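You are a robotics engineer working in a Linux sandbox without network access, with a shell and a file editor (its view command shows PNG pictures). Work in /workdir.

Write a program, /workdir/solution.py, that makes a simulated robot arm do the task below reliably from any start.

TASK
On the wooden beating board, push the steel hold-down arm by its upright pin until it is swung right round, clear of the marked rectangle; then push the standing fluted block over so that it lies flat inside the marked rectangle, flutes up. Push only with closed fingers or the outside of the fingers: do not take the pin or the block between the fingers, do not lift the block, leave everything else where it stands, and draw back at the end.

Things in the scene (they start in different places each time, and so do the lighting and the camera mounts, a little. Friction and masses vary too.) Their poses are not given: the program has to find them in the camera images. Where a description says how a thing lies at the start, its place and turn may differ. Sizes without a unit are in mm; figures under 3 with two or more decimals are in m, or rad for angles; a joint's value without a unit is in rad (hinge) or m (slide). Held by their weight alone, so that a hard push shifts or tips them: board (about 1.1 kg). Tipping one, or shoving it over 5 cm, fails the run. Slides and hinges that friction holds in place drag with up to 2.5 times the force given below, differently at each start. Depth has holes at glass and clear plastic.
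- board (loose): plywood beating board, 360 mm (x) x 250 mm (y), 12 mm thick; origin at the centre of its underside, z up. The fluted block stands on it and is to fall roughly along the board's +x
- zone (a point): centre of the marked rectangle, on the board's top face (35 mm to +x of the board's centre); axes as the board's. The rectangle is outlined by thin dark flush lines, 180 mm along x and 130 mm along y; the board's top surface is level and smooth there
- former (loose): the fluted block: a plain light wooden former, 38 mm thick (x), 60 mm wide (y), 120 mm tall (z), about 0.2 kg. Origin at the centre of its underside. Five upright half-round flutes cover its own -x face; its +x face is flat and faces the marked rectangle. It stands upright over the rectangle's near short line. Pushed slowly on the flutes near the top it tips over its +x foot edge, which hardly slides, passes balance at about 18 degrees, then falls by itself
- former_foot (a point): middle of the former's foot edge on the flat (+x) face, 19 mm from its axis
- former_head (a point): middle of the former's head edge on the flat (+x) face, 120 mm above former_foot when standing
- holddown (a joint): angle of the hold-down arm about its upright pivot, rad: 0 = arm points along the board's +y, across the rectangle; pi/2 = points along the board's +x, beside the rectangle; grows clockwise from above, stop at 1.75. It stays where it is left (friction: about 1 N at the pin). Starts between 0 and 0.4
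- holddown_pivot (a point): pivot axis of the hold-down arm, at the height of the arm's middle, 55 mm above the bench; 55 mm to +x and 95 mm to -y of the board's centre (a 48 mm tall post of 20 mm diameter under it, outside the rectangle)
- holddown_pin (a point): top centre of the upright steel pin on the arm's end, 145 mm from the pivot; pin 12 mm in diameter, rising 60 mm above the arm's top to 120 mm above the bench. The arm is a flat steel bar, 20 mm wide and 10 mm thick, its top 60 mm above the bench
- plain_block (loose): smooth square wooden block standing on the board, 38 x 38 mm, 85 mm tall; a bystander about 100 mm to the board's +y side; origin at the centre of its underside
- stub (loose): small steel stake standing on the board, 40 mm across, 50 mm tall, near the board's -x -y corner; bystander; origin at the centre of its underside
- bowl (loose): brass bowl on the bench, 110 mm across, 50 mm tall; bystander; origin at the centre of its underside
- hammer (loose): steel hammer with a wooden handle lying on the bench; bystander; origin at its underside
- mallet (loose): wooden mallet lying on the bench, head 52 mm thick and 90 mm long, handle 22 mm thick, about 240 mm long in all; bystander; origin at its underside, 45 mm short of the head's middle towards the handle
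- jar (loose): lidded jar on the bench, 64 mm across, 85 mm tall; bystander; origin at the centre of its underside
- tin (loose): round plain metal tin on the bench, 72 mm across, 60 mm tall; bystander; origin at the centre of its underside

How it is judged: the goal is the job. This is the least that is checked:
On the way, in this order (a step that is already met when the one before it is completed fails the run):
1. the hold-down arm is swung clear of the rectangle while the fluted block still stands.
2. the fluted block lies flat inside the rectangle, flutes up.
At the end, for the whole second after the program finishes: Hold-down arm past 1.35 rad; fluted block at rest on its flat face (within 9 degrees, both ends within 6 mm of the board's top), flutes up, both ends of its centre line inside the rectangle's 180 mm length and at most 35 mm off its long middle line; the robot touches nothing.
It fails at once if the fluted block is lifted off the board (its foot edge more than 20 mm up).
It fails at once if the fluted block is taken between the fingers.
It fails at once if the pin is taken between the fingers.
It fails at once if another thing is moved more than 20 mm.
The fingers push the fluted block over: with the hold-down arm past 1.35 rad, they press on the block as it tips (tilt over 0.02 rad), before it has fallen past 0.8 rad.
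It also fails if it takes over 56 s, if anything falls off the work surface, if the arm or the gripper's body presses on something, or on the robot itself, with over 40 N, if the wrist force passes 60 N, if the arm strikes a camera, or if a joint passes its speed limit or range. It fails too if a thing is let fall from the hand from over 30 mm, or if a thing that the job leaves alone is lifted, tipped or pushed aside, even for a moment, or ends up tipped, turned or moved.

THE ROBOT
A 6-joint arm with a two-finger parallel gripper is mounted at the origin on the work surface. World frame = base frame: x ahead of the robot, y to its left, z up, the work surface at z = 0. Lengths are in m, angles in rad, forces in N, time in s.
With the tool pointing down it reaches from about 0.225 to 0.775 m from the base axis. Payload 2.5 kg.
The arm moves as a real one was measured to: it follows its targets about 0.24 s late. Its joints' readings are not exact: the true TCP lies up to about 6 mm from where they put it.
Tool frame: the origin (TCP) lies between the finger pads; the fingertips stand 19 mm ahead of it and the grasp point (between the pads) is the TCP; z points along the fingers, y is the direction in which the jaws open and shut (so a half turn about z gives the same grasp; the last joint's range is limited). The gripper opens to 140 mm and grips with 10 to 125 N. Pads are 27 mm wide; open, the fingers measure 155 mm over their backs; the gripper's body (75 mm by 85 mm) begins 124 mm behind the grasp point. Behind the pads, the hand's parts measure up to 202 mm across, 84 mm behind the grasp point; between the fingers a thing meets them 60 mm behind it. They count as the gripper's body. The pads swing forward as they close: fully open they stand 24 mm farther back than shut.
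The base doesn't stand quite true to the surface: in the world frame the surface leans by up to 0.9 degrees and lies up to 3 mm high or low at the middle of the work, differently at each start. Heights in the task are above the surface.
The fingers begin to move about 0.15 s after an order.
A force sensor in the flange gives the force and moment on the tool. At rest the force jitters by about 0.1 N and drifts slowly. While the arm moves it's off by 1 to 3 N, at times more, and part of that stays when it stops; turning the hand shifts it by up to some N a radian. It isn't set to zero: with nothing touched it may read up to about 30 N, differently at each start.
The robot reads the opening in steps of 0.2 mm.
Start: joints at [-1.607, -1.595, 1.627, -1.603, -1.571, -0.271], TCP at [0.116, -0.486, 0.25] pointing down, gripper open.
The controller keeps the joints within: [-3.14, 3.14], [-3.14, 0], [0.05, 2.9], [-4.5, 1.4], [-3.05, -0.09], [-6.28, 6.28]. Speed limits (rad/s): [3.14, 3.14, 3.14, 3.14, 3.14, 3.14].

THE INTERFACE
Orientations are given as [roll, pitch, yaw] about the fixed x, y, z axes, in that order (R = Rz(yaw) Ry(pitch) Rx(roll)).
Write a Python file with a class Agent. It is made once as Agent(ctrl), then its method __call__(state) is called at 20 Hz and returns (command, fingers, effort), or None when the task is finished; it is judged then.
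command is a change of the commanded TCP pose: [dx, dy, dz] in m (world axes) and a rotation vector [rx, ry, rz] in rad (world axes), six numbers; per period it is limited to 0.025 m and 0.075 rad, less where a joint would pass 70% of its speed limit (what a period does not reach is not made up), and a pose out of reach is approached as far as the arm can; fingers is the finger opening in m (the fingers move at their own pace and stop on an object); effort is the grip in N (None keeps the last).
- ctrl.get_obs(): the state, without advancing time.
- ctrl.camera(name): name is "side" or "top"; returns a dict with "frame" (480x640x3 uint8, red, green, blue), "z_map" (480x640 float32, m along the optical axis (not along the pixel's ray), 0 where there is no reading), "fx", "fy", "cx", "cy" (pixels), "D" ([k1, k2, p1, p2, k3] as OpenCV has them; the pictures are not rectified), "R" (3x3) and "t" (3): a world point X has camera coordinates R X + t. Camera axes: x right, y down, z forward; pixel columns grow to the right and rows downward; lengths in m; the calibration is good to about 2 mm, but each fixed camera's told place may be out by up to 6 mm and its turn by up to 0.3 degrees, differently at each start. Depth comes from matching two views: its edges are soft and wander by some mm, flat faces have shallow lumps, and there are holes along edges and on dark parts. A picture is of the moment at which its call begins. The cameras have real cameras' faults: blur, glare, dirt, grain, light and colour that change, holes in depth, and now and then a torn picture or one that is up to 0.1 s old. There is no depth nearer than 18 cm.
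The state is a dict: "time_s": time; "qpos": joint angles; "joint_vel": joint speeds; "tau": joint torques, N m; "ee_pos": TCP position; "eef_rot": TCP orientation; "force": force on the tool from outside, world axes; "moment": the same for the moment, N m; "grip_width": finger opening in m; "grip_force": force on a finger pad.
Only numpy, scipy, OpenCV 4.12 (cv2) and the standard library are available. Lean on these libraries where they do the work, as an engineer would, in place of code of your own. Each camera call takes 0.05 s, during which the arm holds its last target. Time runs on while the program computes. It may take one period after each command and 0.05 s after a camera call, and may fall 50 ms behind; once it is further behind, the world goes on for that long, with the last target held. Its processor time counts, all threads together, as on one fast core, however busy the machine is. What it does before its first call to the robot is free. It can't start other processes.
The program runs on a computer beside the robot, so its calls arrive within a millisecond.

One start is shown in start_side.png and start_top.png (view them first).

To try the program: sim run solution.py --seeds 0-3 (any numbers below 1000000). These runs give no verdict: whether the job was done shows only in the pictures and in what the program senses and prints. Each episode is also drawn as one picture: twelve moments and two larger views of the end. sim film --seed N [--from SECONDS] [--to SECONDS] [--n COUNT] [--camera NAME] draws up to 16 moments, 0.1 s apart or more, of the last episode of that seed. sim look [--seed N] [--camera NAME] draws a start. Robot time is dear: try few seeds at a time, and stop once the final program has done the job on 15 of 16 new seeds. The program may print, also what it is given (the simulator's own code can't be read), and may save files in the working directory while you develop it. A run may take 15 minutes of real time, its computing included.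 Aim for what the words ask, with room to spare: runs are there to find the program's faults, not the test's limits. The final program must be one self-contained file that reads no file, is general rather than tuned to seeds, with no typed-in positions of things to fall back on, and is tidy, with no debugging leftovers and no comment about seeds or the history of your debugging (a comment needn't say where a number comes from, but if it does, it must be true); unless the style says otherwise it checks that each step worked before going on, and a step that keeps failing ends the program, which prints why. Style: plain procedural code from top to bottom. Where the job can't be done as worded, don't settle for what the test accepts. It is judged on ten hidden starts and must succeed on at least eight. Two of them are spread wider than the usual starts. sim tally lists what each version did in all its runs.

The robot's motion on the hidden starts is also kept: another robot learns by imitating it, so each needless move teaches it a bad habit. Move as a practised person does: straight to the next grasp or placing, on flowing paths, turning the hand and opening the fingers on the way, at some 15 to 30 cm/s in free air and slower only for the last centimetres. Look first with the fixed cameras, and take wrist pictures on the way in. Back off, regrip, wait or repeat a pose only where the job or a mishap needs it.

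View /workdir/start_side.png

View /workdir/start_top.png

```bash
cd /workdir; ls -la; sim --help; sim run --help; sim look --help; sim film --help; python3 -c "import matplotlib; print('mpl')"; nproc
```

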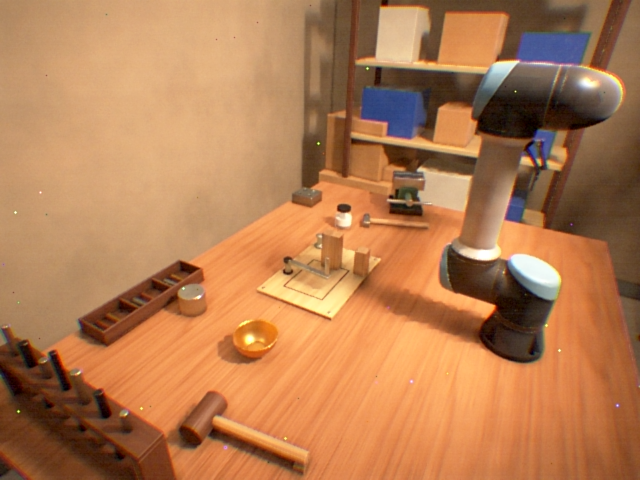

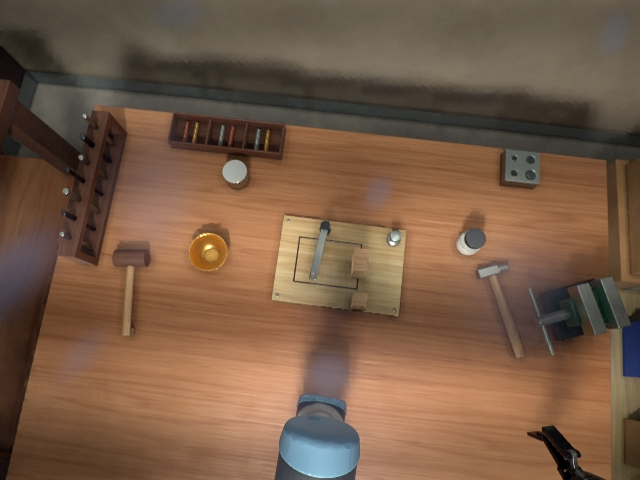

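```text
total 788
drwxr-xr-x  3 agent agent   4096 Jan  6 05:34 .
drwxr-xr-x 23 root  root    4096 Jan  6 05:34 ..
drwxr-xr-x  2 agent agent   4096 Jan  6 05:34 pics
-rw-r--r--  1 agent agent 397512 Jan  1  1970 start_side.png
-rw-r--r--  1 agent agent 390238 Jan  1  1970 start_top.png
usage: sim [-h] {run,look,film,tally} ...

positional arguments:
  {run,look,film,tally}

options:
  -h, --help            show this help message and exit
usage: sim run [-h] [--seeds SEEDS] [--film] program

positional arguments:
  program

options:
  -h, --help     show this help message and exit
  --seeds SEEDS
  --film
usage: sim look [-h] [--seed SEED] [--camera CAMERA]

options:
  -h, --help       show this help message and exit
  --seed SEED
  --camera CAMERA
usage: sim film [-h] [--seed SEED] [--from START] [--to STOP] [--n N]
                [--camera CAMERA]

options:
  -h, --help       show this help message and exit
  --seed SEED
  --from START
  --to STOP
  --n N
  --camera CAMERA
4
Traceback (most recent call last):
  File "<string>", line 1, in <module>
    import matplotlib; print('mpl')
    ^^^^^^^^^^^^^^^^^
ModuleNotFoundError: No module named 'matplotlib'
```

```bash
cd /workdir; mkdir -p data; cat > cap.py <<'E'
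import numpy as np, pickle, os
class Agent:
    def __init__(s, ctrl):
        s.c=ctrl
    def __call__(s, st):
        d={'st':st,'top':[], 'side':[]}
        for i in range(3):
            for n in ('top','side'):
                d[n].append(s.c.camera(n))
        k=len(os.listdir('/workdir/data'))
        pickle.dump(d,open('/workdir/data/c%02d.pkl'%k,'wb'))
        print(k, st)
        for n in ('top','side'):
            print({a:b for a,b in d[n][0].items() if a not in('frame','z_map')})
        return None
E
sim run cap.py --seeds 0-0; ls data pics
```

```text
seed 0: ran (1.6 s)
  peaks (forces smoothed over 0.04 s; joint_speed as a share of its limit): {'wrist_N': 0.03, 'joint_speed': 0.0}
  printed:
    0 {'time_s': 0.0, 'qpos': array([-1.607304, -1.5945  ,  1.6272  , -1.6035  , -1.5708  , -0.271308]), 'joint_vel': array([ 0.00018862, -0.00068942, -0.00130407, -0.0003858 , -0.00126134,
            0.00022243]), 'tau': array([-1.11971366e-01, -2.24069768e+01, -2.37133904e+01, -2.64291487e+00,
            8.03122462e-03,  1.54491196e-03]), 'ee_pos': array([ 0.116327  , -0.48628843,  0.25019886]), 'eef_rot': array([ 3.14158813e+00, -2.55445470e-06, -1.33599600e+00]), 'force': array([ 2.94527907,  4.81158119, -8.00522422]), 'moment': array([ 0.16638558, -0.02260506,  0.04819548]), 'grip_force': 0.0, 'grip_width': 0.140008}
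    {'fx': 463.1133333333333, 'fy': 462.9133333333333, 'cx': 319.70666666666665, 'cy': 245.05999999999997, 'D': array([-7.390e-03, -5.318e-02, -5.800e-04,  2.000e-05,  3.621e-02]), 'R': array([[-0.02306745, -0.99967756, -0.01061448],
           [-0.97364873,  0.02487384, -0.2266924 ],
           [ 0.22688333,  0.00510556, -0.97390856]]), 't': array([0.02470522, 0.58708922, 1.17826306])}
    {'fx': 388.57, 'fy': 388.52, 'cx': 314.81, 'cy': 244.15, 'D': array([-0.04981,  0.05189, -0.00034,  0.00079, -0.01515]), 'R': array([[-0.86895833, -0.49473027,  0.01238473],
           [-0.25374886,  0.42392717, -0.86942353],
           [ 0.42487992, -0.75863543, -0.49391229]]), 't': array([0.50887004, 0.22864987, 0.98905805])}
1 run
data:
c00.pkl

pics:
```

```bash
cd /workdir; sed -i '/print(k, st)/,/z_map/d' cap.py; for s in 1 2 3 4 5 6 7; do sim run cap.py --seeds $s-$s | head -1; done; ls data pics
cat > v.py <<'E'
import numpy as np, pickle, cv2, glob
def cloud(c):
    K=np.array([[c['fx'],0,c['cx']],[0,c['fy'],c['cy']],[0,0,1]])
    u,v=np.meshgrid(np.arange(640.),np.arange(480.))
    n=cv2.undistortPoints(np.stack([u,v],-1).reshape(-1,1,2),K,c['D']).reshape(480,640,2)
    z=c['z_map'];P=np.dstack([n*z[...,None],z])
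    return (P-c['t'])@c['R'], z>0
if __name__=='__main__':
  for name in('top','side'):
    rows=[]
    for f in sorted(glob.glob('data/c*.pkl')):
        d=pickle.load(open(f,'rb'));c=d[name][0]
        X,ok=cloud(c)
        p=c['R']@np.array([.52,0,0])+c['t'];u=int(p[0]/p[2]*c['fx']+c['cx']);v=int(p[1]/p[2]*c['fy']+c['cy'])
        print(name,-c['R'].T@c['t'])
        s=np.s_[v-85:v+75,u-110:u+110]
        h=cv2.applyColorMap(np.clip((X[...,2]+.02)/.16*255,0,255).astype(np.uint8),cv2.COLORMAP_TURBO);h[~ok]=0
        rows.append(cv2.resize(np.hstack([c['frame'][s][...,::-1],h[s]]),None,fx=2,fy=2,interpolation=cv2.INTER_NEAREST))
    cv2.imwrite(name+'.png',np.hstack([np.vstack(rows[:4]),np.vstack(rows[4:8])]))
E
python3 v.py
```

View /workdir/top.png

View /workdir/side.png

```text
seed 1: ran (1.6 s)
seed 2: ran (1.6 s)
seed 3: ran (1.6 s)
seed 4: ran (1.6 s)
seed 5: ran (1.6 s)
seed 6: ran (1.6 s)
seed 7: ran (1.6 s)
data:
c00.pkl
c01.pkl
c02.pkl
c03.pkl
c04.pkl
c05.pkl
c06.pkl
c07.pkl

pics:
top [0.30486032 0.0040784  1.28087138]
top [0.30318748 0.02641479 1.30260237]
top [0.29501055 0.02872948 1.30341588]
top [0.29209194 0.01987854 1.29913831]
top [0.29958772 0.01569739 1.30814586]
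top [0.29733344 0.0205611  1.28964334]
top [0.33799031 0.00781049 1.29770323]
top [2.74803340e-01 2.90785380e-04 1.28249276e+00]
side [0.0799756  0.905157   0.68099928]
side [0.08791255 0.92570538 0.69041094]
side [0.07377159 0.92167732 0.71446596]
side [0.04939731 0.9317806  0.66537777]
side [0.1012005  0.89985762 0.7046004 ]
side [0.06258919 0.91286072 0.70147741]
side [0.08732606 0.90957387 0.69399946]
side [0.0564752  0.89807691 0.69975859]
```

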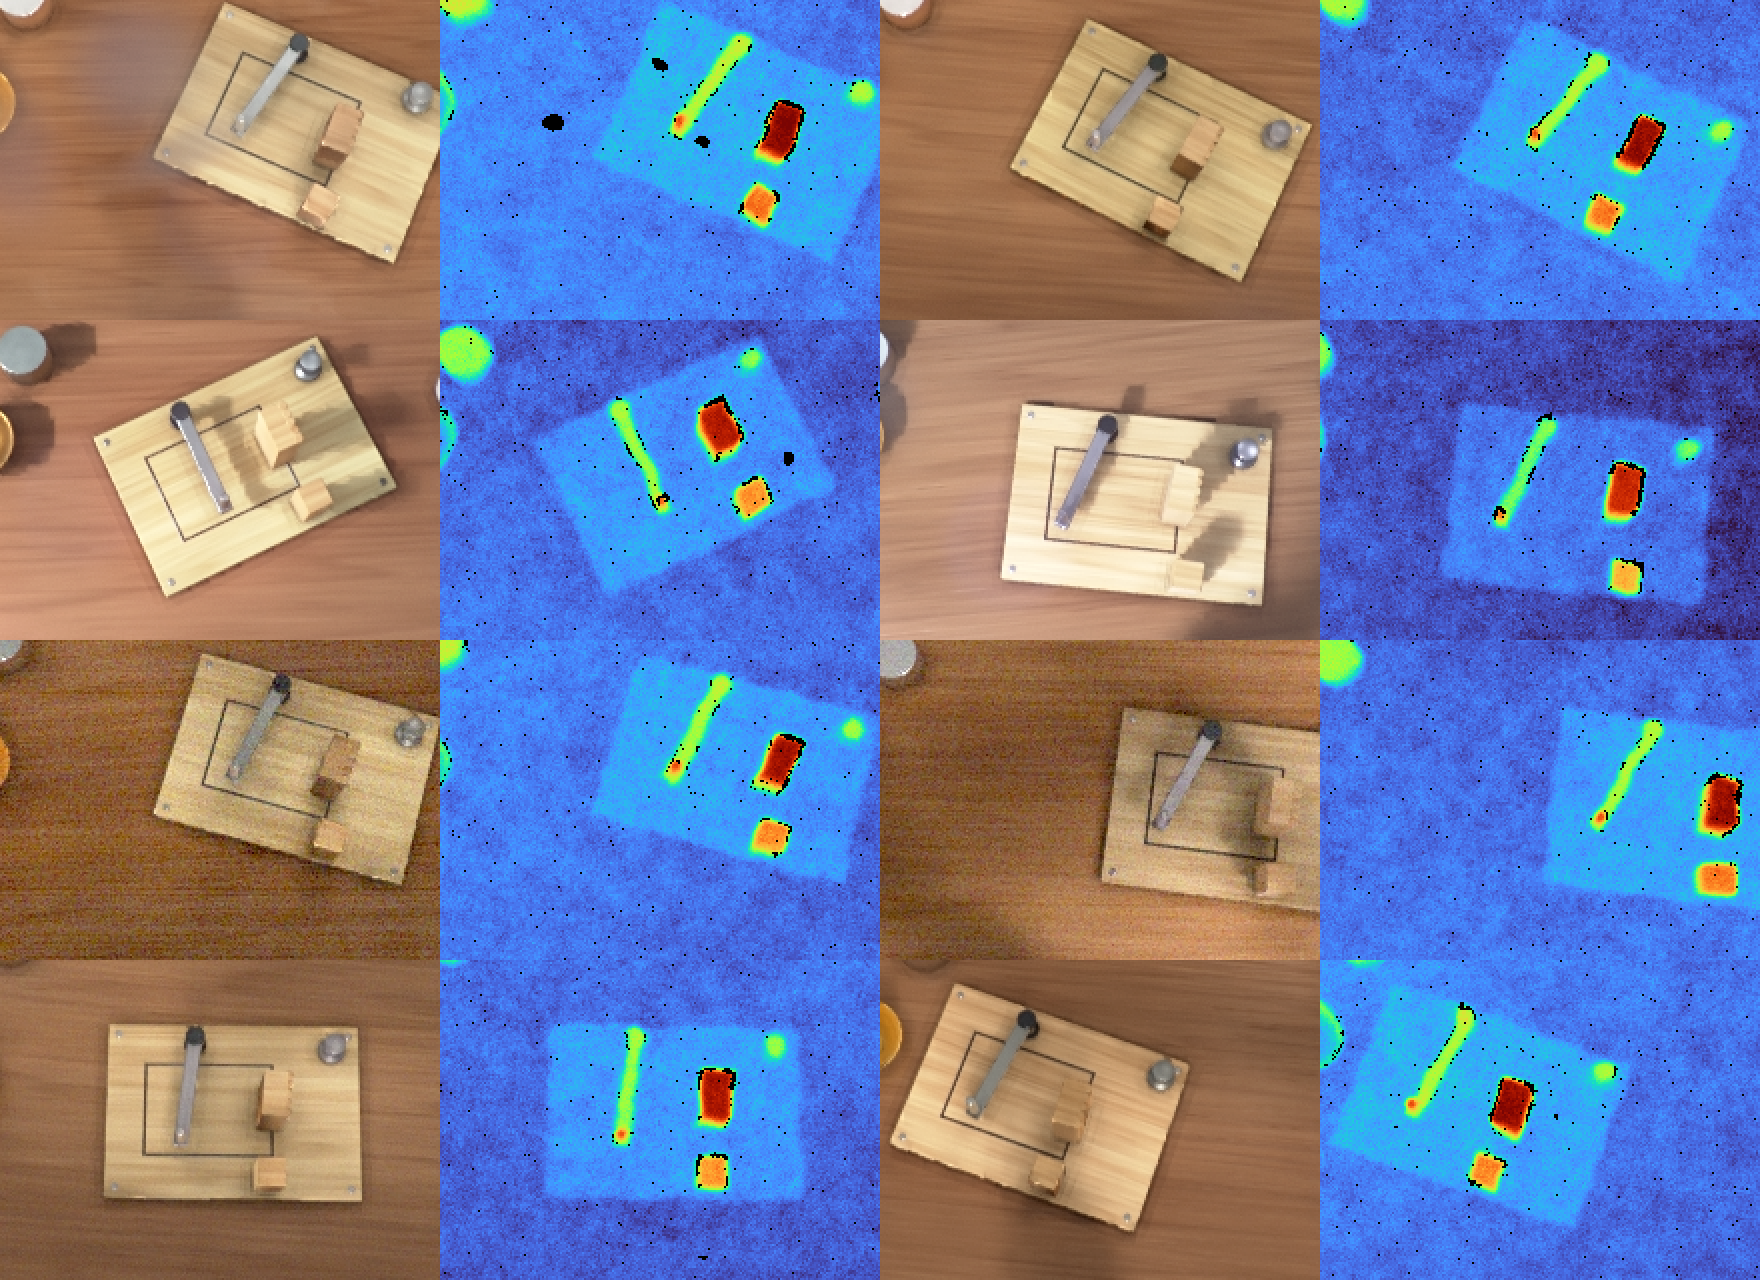

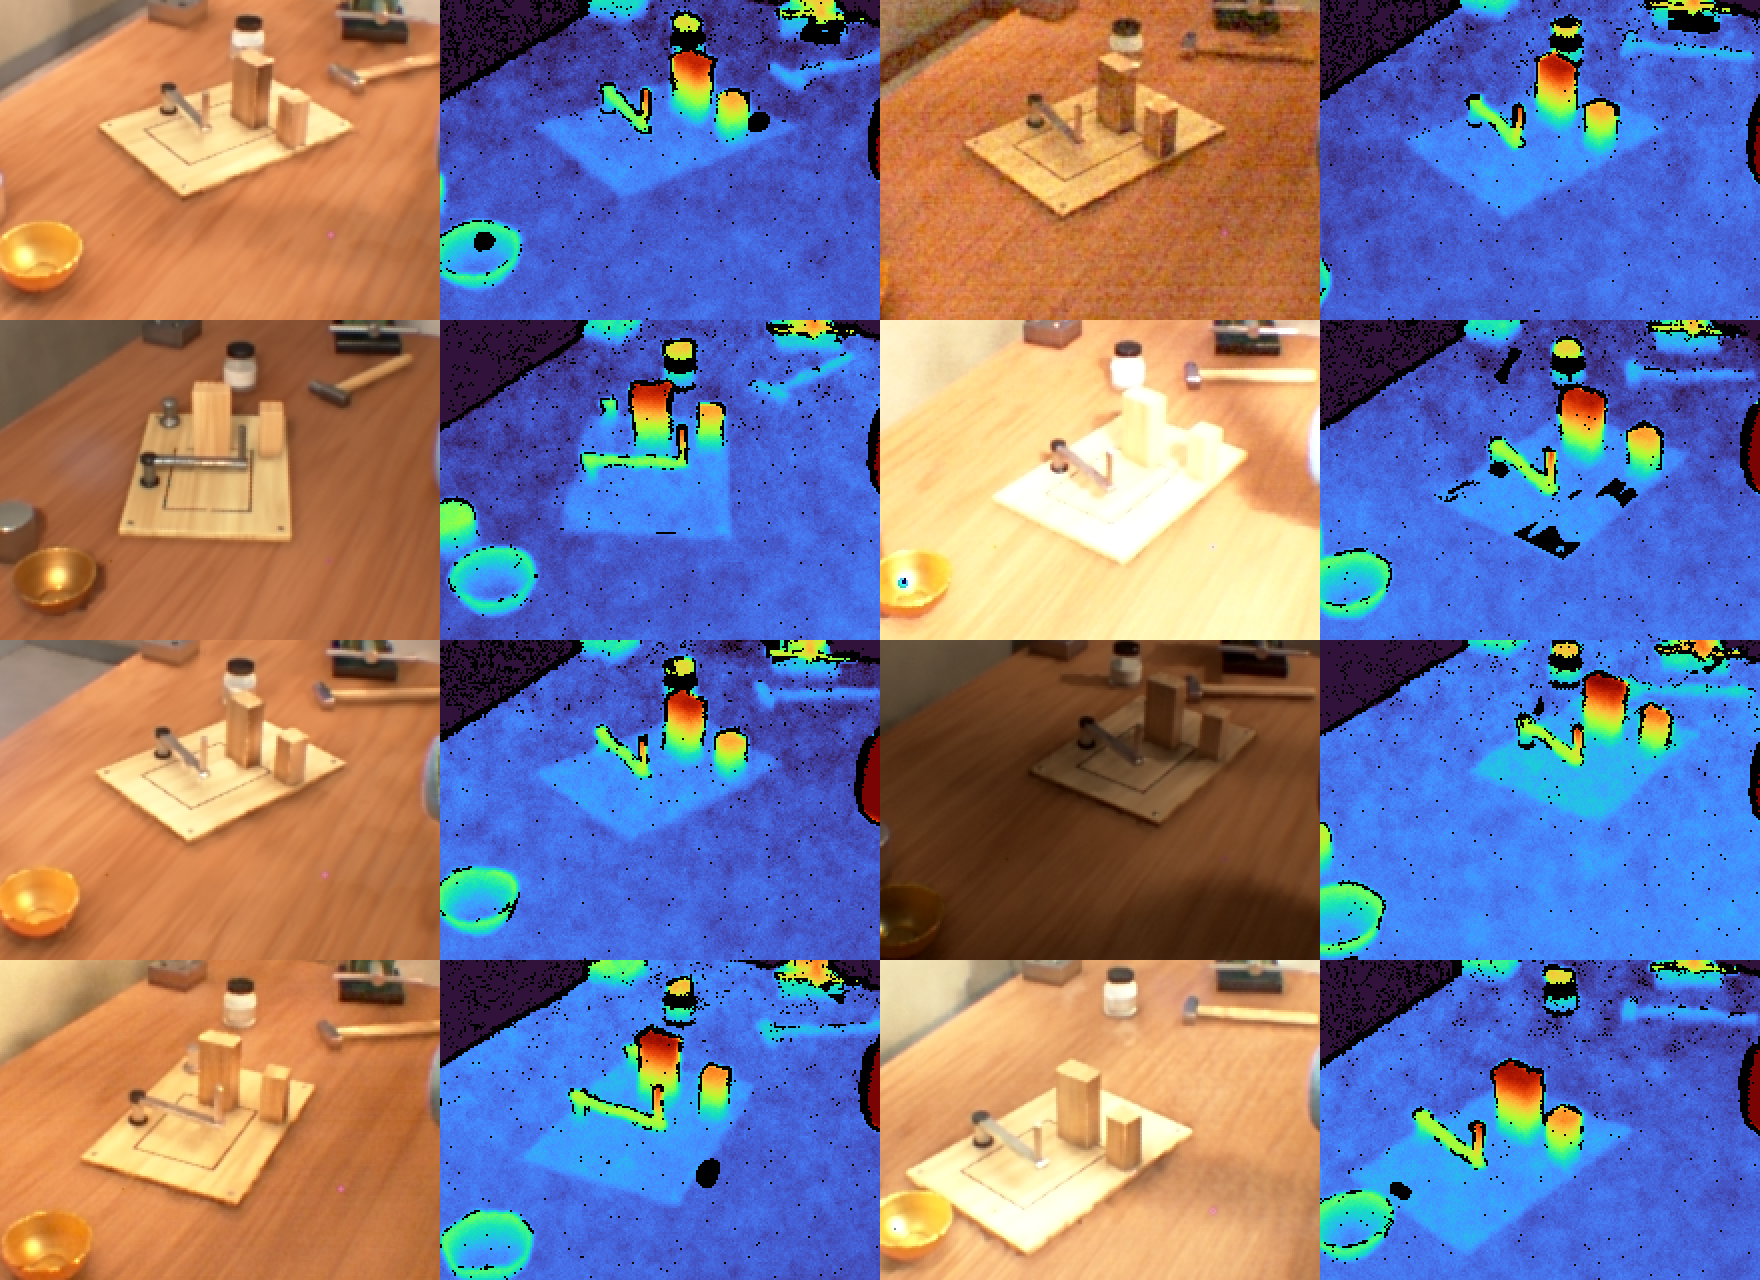

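```bash
cd /workdir; cat > p.py <<'E'
import numpy as np, pickle, cv2, glob, time
from scipy.optimize import least_squares
from scipy.special import expit
from v import cloud
def rot(a): return np.array([[np.cos(a),-np.sin(a)],[np.sin(a),np.cos(a)]])
def pts(cs):
    z=np.stack([c['z_map'] for c in cs]); zz=np.where((z>0).all(0),np.median(z,0),z.max(0))
    X,ok=cloud(dict(cs[0],z_map=zz)); P=X[ok]
    P=P[(P[:,0]>.2)&(P[:,0]<.85)&(abs(P[:,1])<.45)&(P[:,2]>-.04)&(P[:,2]<.2)]
    return P
def plane(P):
    A=np.c_[P[:,0]-.52,P[:,1],np.ones(len(P))]; co=np.array([0,0,np.median(P[:,2])])
    for lo,hi in((-.02,.01),(-.01,.005),(-.008,.004),(-.005,.004),(-.004,.004)):
        r=P[:,2]-A@co;m=(r>lo)&(r<hi);co=np.linalg.lstsq(A[m],P[m,2],rcond=None)[0]
    return co,P[:,2]-A@co
def sd(q,half): 
    return (abs(q)-half).max(1)
def fitrect(xy,val,p,half,soft,band):
    for it in range(2):
        m=abs(sd((xy-p[:2])@rot(p[2]),half))<band
        a,b=xy[m],val[m]
        p=least_squares(lambda p:expit(-sd((a-p[:2])@rot(p[2]),half)/soft)-b,p,x_scale=[.01,.01,.05]).x
    return p
for f in sorted(glob.glob('data/c*.pkl')):
    d=pickle.load(open(f,'rb'));out={}
    for n in('top','side'):
        P=pts(d[n]);co,h=plane(P)
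        if n=='top':
            g=((P[:,:2]-[.2,-.45])/.005).astype(int);G=np.zeros((131,181));N=G.copy()
            np.add.at(G,tuple(g.T),np.clip(h,-.01,.02));np.add.at(N,tuple(g.T),1)
            M=(cv2.blur(G,(5,5))/(cv2.blur(N,(5,5))+1e-6)>.006).astype(np.uint8)
            M=cv2.morphologyEx(M,cv2.MORPH_OPEN,np.ones((9,9)))
            c=max(cv2.findContours(M,cv2.RETR_EXTERNAL,cv2.CHAIN_APPROX_NONE)[0],key=cv2.contourArea)
            (cx,cy),(w,hh),a=cv2.minAreaRect(c[:,0,::-1].astype(np.float32))
            a=np.radians(a)+(np.pi/2 if w<hh else 0)
            p=np.array([.2+(cx+.5)*.005,-.45+(cy+.5)*.005,a])
        m=h<.022
        p=fitrect(P[m,:2],np.clip(h[m]/.012,-.3,1.3),p,np.array([.18,.125]),.002,.025)
        q=(P[:,:2]-p[:2])@rot(p[2])
        inb=sd(q,np.array([.18,.125]))<-.01
        bh=np.median(h[inb&m])
        r=q-[.055,-.095];rad=np.hypot(*r.T);ang=np.arctan2(r[:,0],r[:,1])
        b=(h>.05)&(h<.07)&(rad>.04)&(rad<.13)&(ang>-.2)&(ang<1.9)
        A=np.median(ang[b])
        pin=(h>.08)&(abs(rad-.145)<.02)&(abs(ang-A)<.15)
        t=inb&(h>.122)&(q[:,0]<0)
        c=q[t].mean(0);w,V=np.linalg.eigh(np.cov(q[t].T))
        print(f[-7:],n.ljust(4),'plane',np.round(co*[57,57,1000],1),'board',np.round(p*[1000,1000,57.3],1),'bh %.1f'%(bh*1e3),'arm %.3f'%A,'pin',pin.sum(),'%.1f %.3f'%(1e3*np.median(rad[pin]),np.median(ang[pin])),'former',np.round(c*1e3,1),'%.1f'%np.degrees(np.arctan(V[1,0]/V[0,0])),'h %.1f'%(1e3*np.median(h[t])))
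E
python3 p.py
```

```text
c00.pkl top  plane [-0.1  0.5  5.6] board [ 578.  -119.4   65. ] bh 12.1 arm 0.165 pin 24 144.3 0.179 former [-43.4  12.2] 4.2 h 132.7
c00.pkl side plane [-0.3  0.6 -5. ] board [ 572.5 -122.    64.9] bh 11.7 arm 0.250 pin 25 142.5 0.181 former [-39.1  13.7] -6.5 h 129.4
c01.pkl top  plane [-0.8  0.2 -0.5] board [559.5 -35.4 113.1] bh 11.9 arm 0.030 pin 20 144.6 0.043 former [-46.8  -2. ] -4.6 h 129.7
c01.pkl side plane [-0.9 -0.1 -4. ] board [563.5 -48.4 112.5] bh 12.4 arm 0.055 pin 19 145.0 0.011 former [-41.1  -4.9] 4.9 h 129.8
c02.pkl top  plane [0.4 0.6 2.6] board [ 574.2 -114.6   69.2] bh 11.8 arm 0.192 pin 23 144.1 0.204 former [-48.9   5.7] -4.2 h 130.8
c02.pkl side plane [ 0.4  0.7 -2.7] board [ 575.9 -111.    69.7] bh 12.6 arm 0.220 pin 17 140.4 0.213 former [-39.1  12.2] -15.8 h 129.6
c03.pkl top  plane [ 0.8  0.1 -1.2] board [551.5 -14.5  94.3] bh 12.4 arm 0.125 pin 26 146.2 0.118 former [-50.3   2.7] -0.3 h 130.9
c03.pkl side plane [ 0.9 -0.   0.8] board [551.4  -9.4  94.2] bh 12.0 arm 0.171 pin 31 146.5 0.122 former [-43.7   2.1] -3.7 h 129.7
c04.pkl top  plane [-0.7 -0.2  2.5] board [561.6 -83.2  67.9] bh 12.4 arm 0.211 pin 21 143.9 0.213 former [-44.7  -1.1] -0.1 h 130.9
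c04.pkl side plane [-0.7 -0.  -2.6] board [566.9 -82.8  68.5] bh 12.4 arm 0.258 pin 25 142.2 0.195 former [-34.    3.2] -16.1 h 129.9
c05.pkl top  plane [-0.   0.8 -8.2] board [500.1 -50.9  78.8] bh 12.2 arm 0.340 pin 26 144.3 0.328 former [-52.8  -3. ] -8.2 h 132.3
c05.pkl side plane [ 0.1  0.9 -1.3] board [501.4 -50.8  78.8] bh 11.7 arm 0.368 pin 28 143.6 0.305 former [-47.4  -0.5] -14.3 h 128.6
c06.pkl top  plane [-0.6 -0.1  1.9] board [ 527.2 -194.8   84.4] bh 12.4 arm 0.433 pin 23 146.1 0.426 former [-35.4   6.2] 1.4 h 131.7
c06.pkl side plane [-0.5  0.1  6.3] board [ 528.3 -186.7   83.5] bh 12.7 arm 0.397 pin 20 141.6 0.354 former [-31.4   5.2] -0.9 h 128.6
c07.pkl top  plane [0.6 0.6 3. ] board [551.5  87.2  76.2] bh 12.2 arm 0.129 pin 21 145.9 0.127 former [-51.2  14.3] 5.8 h 132.0
c07.pkl side plane [ 0.3  0.7 -0.7] board [556.7  90.1  75.8] bh 12.2 arm 0.173 pin 38 145.7 0.134 former [-43.7  12.2] 4.9 h 129.0
```

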